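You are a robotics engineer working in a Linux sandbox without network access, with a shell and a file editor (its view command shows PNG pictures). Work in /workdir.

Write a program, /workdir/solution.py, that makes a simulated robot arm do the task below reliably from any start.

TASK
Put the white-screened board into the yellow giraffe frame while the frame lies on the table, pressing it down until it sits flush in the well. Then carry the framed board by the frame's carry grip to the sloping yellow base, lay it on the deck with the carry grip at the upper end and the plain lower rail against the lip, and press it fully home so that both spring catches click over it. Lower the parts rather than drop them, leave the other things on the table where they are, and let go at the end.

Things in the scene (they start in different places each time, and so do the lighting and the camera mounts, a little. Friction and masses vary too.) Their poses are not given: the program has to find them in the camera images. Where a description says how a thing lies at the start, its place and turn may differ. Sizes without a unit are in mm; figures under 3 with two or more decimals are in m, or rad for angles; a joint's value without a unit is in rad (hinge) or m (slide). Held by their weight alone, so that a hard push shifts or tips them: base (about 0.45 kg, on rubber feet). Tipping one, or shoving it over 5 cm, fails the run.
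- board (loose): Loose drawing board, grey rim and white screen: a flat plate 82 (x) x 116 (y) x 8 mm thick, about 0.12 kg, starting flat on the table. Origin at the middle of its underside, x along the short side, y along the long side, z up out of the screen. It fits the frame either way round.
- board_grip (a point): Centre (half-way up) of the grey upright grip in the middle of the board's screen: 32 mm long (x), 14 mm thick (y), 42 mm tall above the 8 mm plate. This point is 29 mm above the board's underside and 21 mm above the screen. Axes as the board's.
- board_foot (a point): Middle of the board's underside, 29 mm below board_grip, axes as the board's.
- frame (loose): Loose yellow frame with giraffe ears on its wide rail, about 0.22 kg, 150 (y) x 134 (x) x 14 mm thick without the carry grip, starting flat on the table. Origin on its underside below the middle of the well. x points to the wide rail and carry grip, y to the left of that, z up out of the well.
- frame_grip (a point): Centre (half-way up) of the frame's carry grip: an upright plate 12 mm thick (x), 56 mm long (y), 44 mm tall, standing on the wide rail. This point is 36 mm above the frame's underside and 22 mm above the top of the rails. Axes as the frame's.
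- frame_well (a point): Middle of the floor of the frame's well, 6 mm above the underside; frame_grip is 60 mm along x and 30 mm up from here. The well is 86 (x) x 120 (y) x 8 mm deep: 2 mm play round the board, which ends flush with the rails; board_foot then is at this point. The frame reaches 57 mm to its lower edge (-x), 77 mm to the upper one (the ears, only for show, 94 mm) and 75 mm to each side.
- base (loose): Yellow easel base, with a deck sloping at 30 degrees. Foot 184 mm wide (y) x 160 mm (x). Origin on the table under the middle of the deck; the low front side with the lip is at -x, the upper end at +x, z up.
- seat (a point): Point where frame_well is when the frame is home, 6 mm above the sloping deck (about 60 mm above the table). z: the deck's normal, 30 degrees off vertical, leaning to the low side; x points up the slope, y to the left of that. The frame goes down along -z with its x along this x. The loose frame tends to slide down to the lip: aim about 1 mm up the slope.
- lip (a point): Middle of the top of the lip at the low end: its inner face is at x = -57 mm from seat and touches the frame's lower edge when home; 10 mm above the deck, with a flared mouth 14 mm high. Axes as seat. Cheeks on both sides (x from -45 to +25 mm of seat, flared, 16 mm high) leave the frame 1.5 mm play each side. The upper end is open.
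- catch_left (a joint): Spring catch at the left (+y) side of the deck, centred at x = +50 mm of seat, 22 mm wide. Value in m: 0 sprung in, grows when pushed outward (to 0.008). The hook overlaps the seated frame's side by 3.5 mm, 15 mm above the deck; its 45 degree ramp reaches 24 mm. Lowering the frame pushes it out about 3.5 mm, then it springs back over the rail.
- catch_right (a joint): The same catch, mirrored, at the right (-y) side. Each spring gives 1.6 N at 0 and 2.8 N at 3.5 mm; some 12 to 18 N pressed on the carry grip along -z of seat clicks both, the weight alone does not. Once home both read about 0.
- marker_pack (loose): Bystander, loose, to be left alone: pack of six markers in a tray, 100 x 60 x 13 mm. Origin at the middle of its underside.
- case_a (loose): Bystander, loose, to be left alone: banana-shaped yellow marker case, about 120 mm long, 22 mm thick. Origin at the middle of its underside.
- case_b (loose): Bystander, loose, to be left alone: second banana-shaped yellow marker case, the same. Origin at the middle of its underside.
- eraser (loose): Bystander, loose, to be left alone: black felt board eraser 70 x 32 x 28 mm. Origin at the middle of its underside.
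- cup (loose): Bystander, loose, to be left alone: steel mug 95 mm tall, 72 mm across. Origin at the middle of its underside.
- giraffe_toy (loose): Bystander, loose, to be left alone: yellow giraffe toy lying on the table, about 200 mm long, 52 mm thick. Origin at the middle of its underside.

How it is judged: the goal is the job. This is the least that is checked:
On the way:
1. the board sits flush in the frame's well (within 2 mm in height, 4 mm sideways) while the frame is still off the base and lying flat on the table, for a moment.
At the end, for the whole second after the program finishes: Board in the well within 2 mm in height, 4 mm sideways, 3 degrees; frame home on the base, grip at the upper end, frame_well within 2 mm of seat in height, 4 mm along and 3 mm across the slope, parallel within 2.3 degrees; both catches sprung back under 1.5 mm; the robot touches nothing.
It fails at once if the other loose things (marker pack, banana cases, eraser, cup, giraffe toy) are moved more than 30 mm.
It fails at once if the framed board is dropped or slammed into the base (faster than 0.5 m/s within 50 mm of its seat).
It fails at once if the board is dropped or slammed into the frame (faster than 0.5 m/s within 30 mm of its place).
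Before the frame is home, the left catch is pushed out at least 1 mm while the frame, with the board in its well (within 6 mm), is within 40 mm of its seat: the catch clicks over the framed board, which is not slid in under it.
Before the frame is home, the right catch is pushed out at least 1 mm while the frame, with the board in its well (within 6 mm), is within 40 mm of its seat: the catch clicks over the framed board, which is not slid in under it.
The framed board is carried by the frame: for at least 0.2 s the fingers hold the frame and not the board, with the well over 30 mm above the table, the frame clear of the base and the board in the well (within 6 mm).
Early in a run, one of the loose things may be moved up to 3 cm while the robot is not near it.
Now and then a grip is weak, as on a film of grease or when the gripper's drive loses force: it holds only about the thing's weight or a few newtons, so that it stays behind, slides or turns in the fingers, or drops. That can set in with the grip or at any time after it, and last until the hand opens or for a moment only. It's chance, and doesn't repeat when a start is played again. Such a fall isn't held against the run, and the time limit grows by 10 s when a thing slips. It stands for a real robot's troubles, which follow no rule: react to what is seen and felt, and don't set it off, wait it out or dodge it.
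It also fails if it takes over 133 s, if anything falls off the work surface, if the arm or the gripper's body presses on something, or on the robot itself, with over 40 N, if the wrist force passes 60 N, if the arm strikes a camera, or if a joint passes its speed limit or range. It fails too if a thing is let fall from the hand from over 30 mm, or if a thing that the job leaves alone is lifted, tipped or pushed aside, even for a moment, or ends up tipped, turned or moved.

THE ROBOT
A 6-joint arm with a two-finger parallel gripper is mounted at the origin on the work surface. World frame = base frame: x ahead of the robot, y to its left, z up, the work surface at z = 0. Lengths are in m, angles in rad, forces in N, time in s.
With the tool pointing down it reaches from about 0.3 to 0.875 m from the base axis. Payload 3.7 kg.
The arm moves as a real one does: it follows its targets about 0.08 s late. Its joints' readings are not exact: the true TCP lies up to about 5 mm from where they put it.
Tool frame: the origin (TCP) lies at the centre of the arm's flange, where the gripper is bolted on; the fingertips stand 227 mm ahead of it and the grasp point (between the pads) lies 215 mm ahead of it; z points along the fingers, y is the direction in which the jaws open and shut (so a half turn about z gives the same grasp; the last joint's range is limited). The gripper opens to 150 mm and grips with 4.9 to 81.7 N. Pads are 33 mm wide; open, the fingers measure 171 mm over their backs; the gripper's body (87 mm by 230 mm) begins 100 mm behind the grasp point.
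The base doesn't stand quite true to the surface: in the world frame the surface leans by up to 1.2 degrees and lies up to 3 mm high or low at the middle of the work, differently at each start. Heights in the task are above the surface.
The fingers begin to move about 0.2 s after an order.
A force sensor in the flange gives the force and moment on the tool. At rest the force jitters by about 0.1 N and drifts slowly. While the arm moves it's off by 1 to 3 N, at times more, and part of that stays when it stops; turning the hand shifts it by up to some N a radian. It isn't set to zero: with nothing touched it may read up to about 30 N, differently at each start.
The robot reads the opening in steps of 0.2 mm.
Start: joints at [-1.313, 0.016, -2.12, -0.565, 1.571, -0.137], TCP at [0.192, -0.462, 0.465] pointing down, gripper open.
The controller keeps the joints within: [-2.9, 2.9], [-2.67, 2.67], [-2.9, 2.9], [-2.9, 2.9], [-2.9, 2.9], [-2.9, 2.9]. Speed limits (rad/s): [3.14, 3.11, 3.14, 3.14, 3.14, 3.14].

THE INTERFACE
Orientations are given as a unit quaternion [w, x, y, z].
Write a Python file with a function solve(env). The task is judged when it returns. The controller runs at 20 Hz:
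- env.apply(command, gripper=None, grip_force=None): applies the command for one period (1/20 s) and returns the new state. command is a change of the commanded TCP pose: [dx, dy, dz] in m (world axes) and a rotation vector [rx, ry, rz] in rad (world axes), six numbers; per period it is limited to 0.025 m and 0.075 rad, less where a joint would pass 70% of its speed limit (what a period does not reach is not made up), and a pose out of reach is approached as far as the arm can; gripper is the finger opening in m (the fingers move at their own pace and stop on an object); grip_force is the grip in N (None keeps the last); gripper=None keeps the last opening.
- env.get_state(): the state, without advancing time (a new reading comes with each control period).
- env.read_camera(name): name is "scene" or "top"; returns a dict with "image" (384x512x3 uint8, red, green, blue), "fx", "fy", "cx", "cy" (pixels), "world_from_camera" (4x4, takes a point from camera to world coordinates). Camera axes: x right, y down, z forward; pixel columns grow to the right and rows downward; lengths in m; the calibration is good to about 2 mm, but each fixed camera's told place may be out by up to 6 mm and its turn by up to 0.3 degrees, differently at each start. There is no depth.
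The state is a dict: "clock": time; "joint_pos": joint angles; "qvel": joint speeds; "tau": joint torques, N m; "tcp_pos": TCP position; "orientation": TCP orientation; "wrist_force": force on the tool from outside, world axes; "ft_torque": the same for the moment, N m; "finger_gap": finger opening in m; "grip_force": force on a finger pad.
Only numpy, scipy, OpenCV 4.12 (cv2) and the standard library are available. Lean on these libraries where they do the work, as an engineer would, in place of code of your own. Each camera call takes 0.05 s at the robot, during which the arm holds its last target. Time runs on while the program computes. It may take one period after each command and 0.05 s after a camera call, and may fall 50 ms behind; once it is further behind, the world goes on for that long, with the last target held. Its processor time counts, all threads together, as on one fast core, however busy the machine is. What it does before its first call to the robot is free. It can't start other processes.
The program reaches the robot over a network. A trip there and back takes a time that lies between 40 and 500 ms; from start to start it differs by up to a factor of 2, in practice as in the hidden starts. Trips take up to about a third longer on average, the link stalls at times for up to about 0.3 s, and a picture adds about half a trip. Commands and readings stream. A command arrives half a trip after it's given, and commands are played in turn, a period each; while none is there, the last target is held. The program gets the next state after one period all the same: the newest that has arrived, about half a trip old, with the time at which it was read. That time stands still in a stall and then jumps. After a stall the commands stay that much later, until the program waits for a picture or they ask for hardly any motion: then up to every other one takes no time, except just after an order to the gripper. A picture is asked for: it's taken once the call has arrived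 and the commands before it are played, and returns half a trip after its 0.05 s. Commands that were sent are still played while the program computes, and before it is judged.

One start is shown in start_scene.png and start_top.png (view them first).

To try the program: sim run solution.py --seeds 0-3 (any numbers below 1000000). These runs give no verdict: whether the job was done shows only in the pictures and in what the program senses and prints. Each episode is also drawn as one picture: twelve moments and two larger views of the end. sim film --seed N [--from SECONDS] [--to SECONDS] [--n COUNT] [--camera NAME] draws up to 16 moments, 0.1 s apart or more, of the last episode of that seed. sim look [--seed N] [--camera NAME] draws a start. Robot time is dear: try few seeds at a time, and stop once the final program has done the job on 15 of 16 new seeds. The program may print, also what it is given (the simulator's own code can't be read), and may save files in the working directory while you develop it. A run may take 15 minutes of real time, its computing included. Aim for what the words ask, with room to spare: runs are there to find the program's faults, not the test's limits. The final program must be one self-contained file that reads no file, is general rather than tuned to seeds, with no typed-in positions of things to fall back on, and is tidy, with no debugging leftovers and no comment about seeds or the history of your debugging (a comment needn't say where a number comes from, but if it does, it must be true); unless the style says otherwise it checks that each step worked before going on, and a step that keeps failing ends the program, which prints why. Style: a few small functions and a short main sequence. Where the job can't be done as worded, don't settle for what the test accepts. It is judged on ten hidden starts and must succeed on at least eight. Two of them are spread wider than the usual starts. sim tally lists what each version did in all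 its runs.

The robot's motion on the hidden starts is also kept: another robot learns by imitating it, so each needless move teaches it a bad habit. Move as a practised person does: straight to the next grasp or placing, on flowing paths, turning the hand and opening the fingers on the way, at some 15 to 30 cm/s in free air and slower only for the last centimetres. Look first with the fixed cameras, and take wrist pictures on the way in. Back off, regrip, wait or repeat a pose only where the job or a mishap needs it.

View /workdir/start_scene.png

View /workdir/start_top.png

```bash
cd /workdir; ls -la; sim --help; sim run --help; sim look --help; sim film --help; nproc; python3 -V
```

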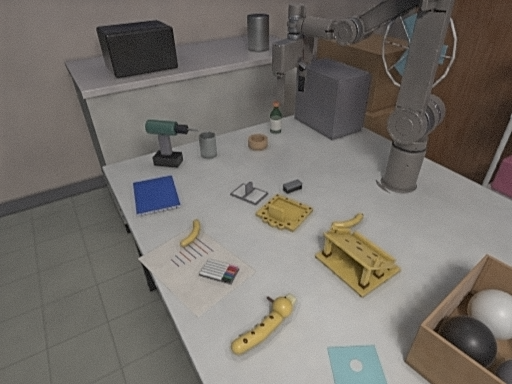

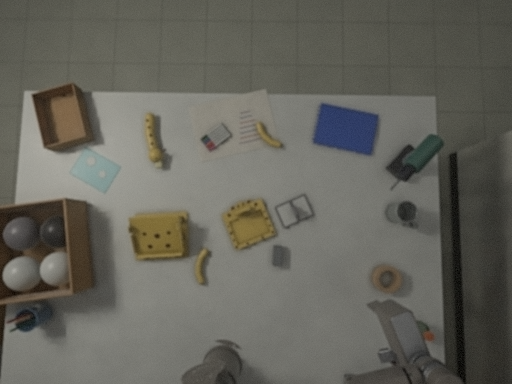

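```text
total 548
drwxr-xr-x  3 agent agent   4096 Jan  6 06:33 .
drwxr-xr-x 23 root  root    4096 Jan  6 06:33 ..
drwxr-xr-x  2 agent agent   4096 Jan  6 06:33 pics
-rw-r--r--  1 agent agent 296821 Jan  1  1970 start_scene.png
-rw-r--r--  1 agent agent 246045 Jan  1  1970 start_top.png
usage: sim [-h] {run,look,film,tally} ...

positional arguments:
  {run,look,film,tally}

options:
  -h, --help            show this help message and exit
usage: sim run [-h] [--seeds SEEDS] [--film] program

positional arguments:
  program

options:
  -h, --help     show this help message and exit
  --seeds SEEDS
  --film
usage: sim look [-h] [--seed SEED] [--camera CAMERA]

options:
  -h, --help       show this help message and exit
  --seed SEED
  --camera CAMERA
usage: sim film [-h] [--seed SEED] [--from START] [--to STOP] [--n N]
                [--camera CAMERA]

options:
  -h, --help       show this help message and exit
  --seed SEED
  --from START
  --to STOP
  --n N
  --camera CAMERA
4
Python 3.13.15
```

```bash
cd /workdir; mkdir -p data; cat > grab.py <<'E'
import numpy as np, pickle, os, time
def solve(env):
    s=env.get_state(); print(s)
    out={'state':s,'scene':[],'top':[]}
    for i in range(3):
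        for n in ('scene','top'):
            out[n].append(env.read_camera(n))
            print(env.get_state()['clock'])
    for n in ('scene','top'): print({k:v for k,v in out[n][0].items() if k!='image'})
    k=len(os.listdir('/workdir/data'))
    pickle.dump(out,open('/workdir/data/g%d_%d.pkl'%(k,os.getpid()),'wb'))
    print([a for a in dir(env) if a[0]!='_'])
E
time sim run grab.py --seeds 0; ls -la data pics; sim look --seed 1; sim tally
```

```bash
cd /workdir; python3 -c "
import cv2
a=cv2.imread('start_scene.png')[160:310,210:420];b=cv2.imread('start_top.png')[170:290,115:325]
import numpy as np
cv2.imwrite('z.png',np.vstack([cv2.resize(x,None,fx=6,fy=6,interpolation=cv2.INTER_CUBIC) for x in (a,b)]))"; python3 -c "import matplotlib; print('mpl')"; pip list 2>/dev/null
```

View /workdir/z.png

```text
seed 0: ran (6.36 s)
  peaks (forces smoothed over 0.04 s; joint_speed as a share of its limit): {'wrist_N': 0.03, 'joint_speed': 0.0}
  printed:
    {'clock': 0.0, 'joint_pos': array([-1.31279936,  0.01620599, -2.12047202, -0.56427351,  1.57080347,
           -0.13680326]), 'qvel': array([ 0.00113024, -0.00304428, -0.00209668, -0.00146118, -0.0017947 ,
            0.00010791]), 'tau': array([-7.02893200e-02, -2.07662395e+01,  1.68972900e+01, -4.81276917e+00,
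           -1.59620758e-02,  1.08401639e-02]), 'tcp_pos': array([ 0.19228207, -0.46133791,  0.46475569]), 'orientation': array([-5.35774958e-04,  8.32052550e-01, -5.54696230e-01, -5.99596107e-04]), 'wrist_force': array([ 2.50162114,  4.16335793, -6.93249471]), 'ft_torque': array([ 0.13620239, -0.02071602,  0.03816193]), 'grip_force': 0.0, 'finger_gap': 0.149919}
    0.5833
    1.4167
    2.2417
    3.1333
    3.95
    4.7917
    {'fx': 351.20563124920875, 'fy': 351.20563124920875, 'cx': 257.5988655492713, 'cy': 195.02824193240573, 'world_from_camera': array([[-0.86347653,  0.29728897, -0.40746479,  1.03714202],
           [ 0.50417961,  0.53200163, -0.68027729,  0.69012186],
           [ 0.014533  , -0.79283891, -0.60925796,  0.79342825],
           [ 0.        ,  0.        ,  0.        ,  1.        ]])}
    {'fx': 349.532470569646, 'fy': 349.532470569646, 'cx': 255.7084166500797, 'cy': 193.02006252572602, 'world_from_camera': array([[-0.007346  , -0.99495756,  0.10002748,  0.45459974],
           [-0.99993204,  0.00821446,  0.00827308, -0.14430852],
           [-0.00905304, -0.0999599 , -0.99495028,  1.21367715],
           [ 0.        ,  0.        ,  0.        ,  1.        ]])}
    ['MotionError', 'apply', 'get_state', 'read_camera']
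1 run
data:
total 3468
drwxr-xr-x 2 agent agent    4096 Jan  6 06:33 .
drwxr-xr-x 4 agent agent    4096 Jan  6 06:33 ..
-rw-r--r-- 1 agent agent 3541326 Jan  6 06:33 g0_860.pkl

pics:
total 8
drwxr-xr-x 2 agent agent 4096 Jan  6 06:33 .
drwxr-xr-x 4 agent agent 4096 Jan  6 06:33 ..
picture: /workdir/pics/look_1.png
version 1, grab.py: 1 runs, on seeds 0; peak wrist force 0 N, highest fall 0 mm, largest shift of a thing to be left alone 0 mm
The program as it stands hasn't run.

real	0m6.403s
user	0m0.027s
sys	0m0.004s
```

```text
Traceback (most recent call last):
  File "<string>", line 1, in <module>
    import matplotlib; print('mpl')
    ^^^^^^^^^^^^^^^^^
ModuleNotFoundError: No module named 'matplotlib'
```

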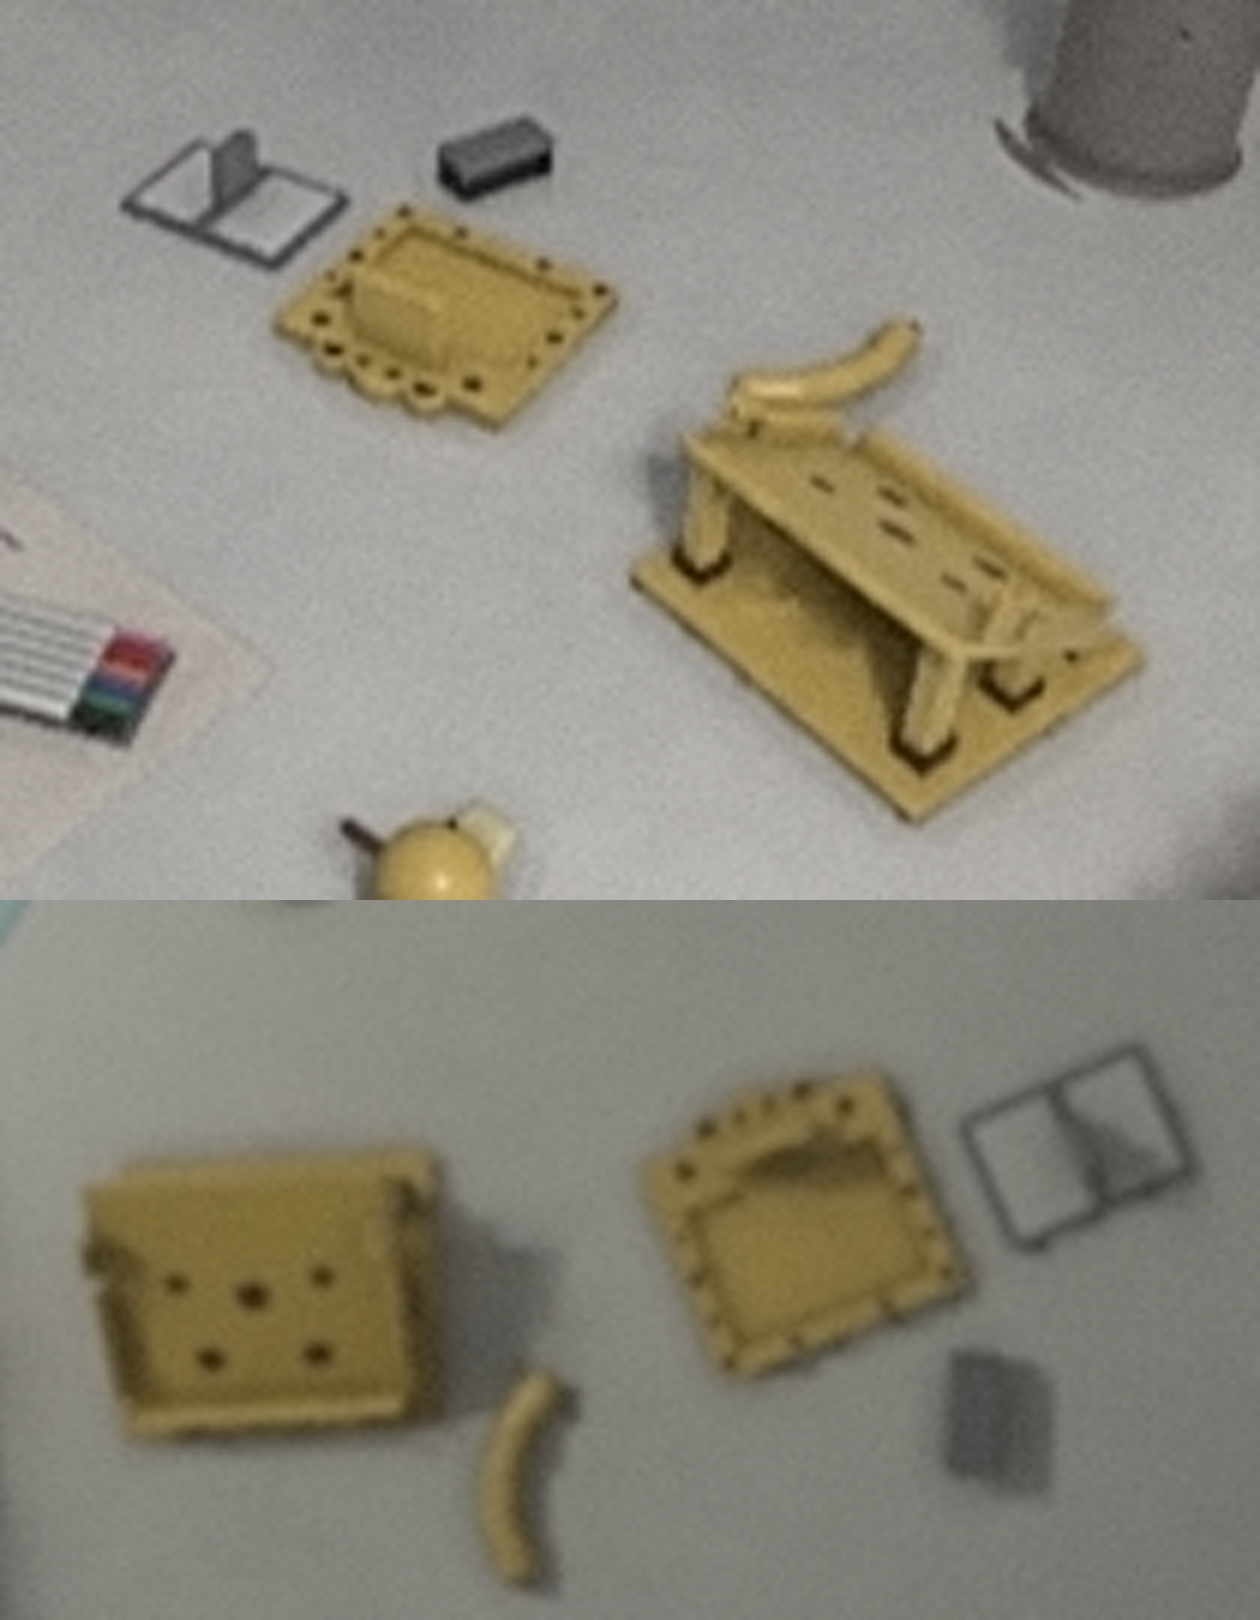

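```bash
cd /workdir; for s in 2 3 4 5 6 7 8 9 10 11 12; do sim look --seed $s --camera top; done; ls pics; python3 -c "
import cv2;print(cv2.imread('pics/look_1.png').shape)"
```

View /workdir/pics/look_1.png

```text
picture: /workdir/pics/look_2.png
picture: /workdir/pics/look_3.png
picture: /workdir/pics/look_4.png
picture: /workdir/pics/look_5.png
picture: /workdir/pics/look_6.png
picture: /workdir/pics/look_7.png
picture: /workdir/pics/look_8.png
picture: /workdir/pics/look_9.png
picture: /workdir/pics/look_10.png
picture: /workdir/pics/look_11.png
picture: /workdir/pics/look_12.png
look_1.png
look_10.png
look_11.png
look_12.png
look_2.png
look_3.png
look_4.png
look_5.png
look_6.png
look_7.png
look_8.png
look_9.png
(384, 512, 3)
```

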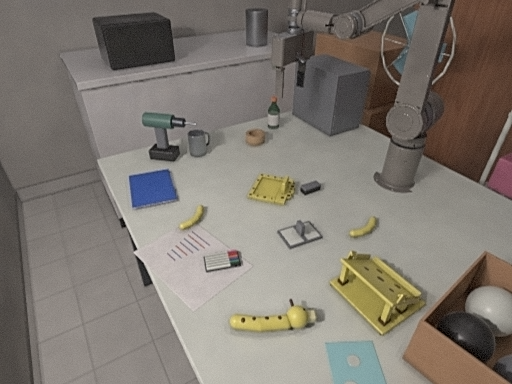

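```bash
cd /workdir; python3 -c "
import cv2,numpy as np
ims=[cv2.imread(f'pics/look_{i}.png')[70:350,50:450] for i in range(2,13)]
ims.append(cv2.imread('start_top.png')[70:350,50:450])
cv2.imwrite('z.png',cv2.resize(np.vstack([np.hstack(ims[i:i+3]) for i in range(0,12,3)]),None,fx=1.5,fy=1.5,interpolation=cv2.INTER_CUBIC))"
```

View /workdir/z.png

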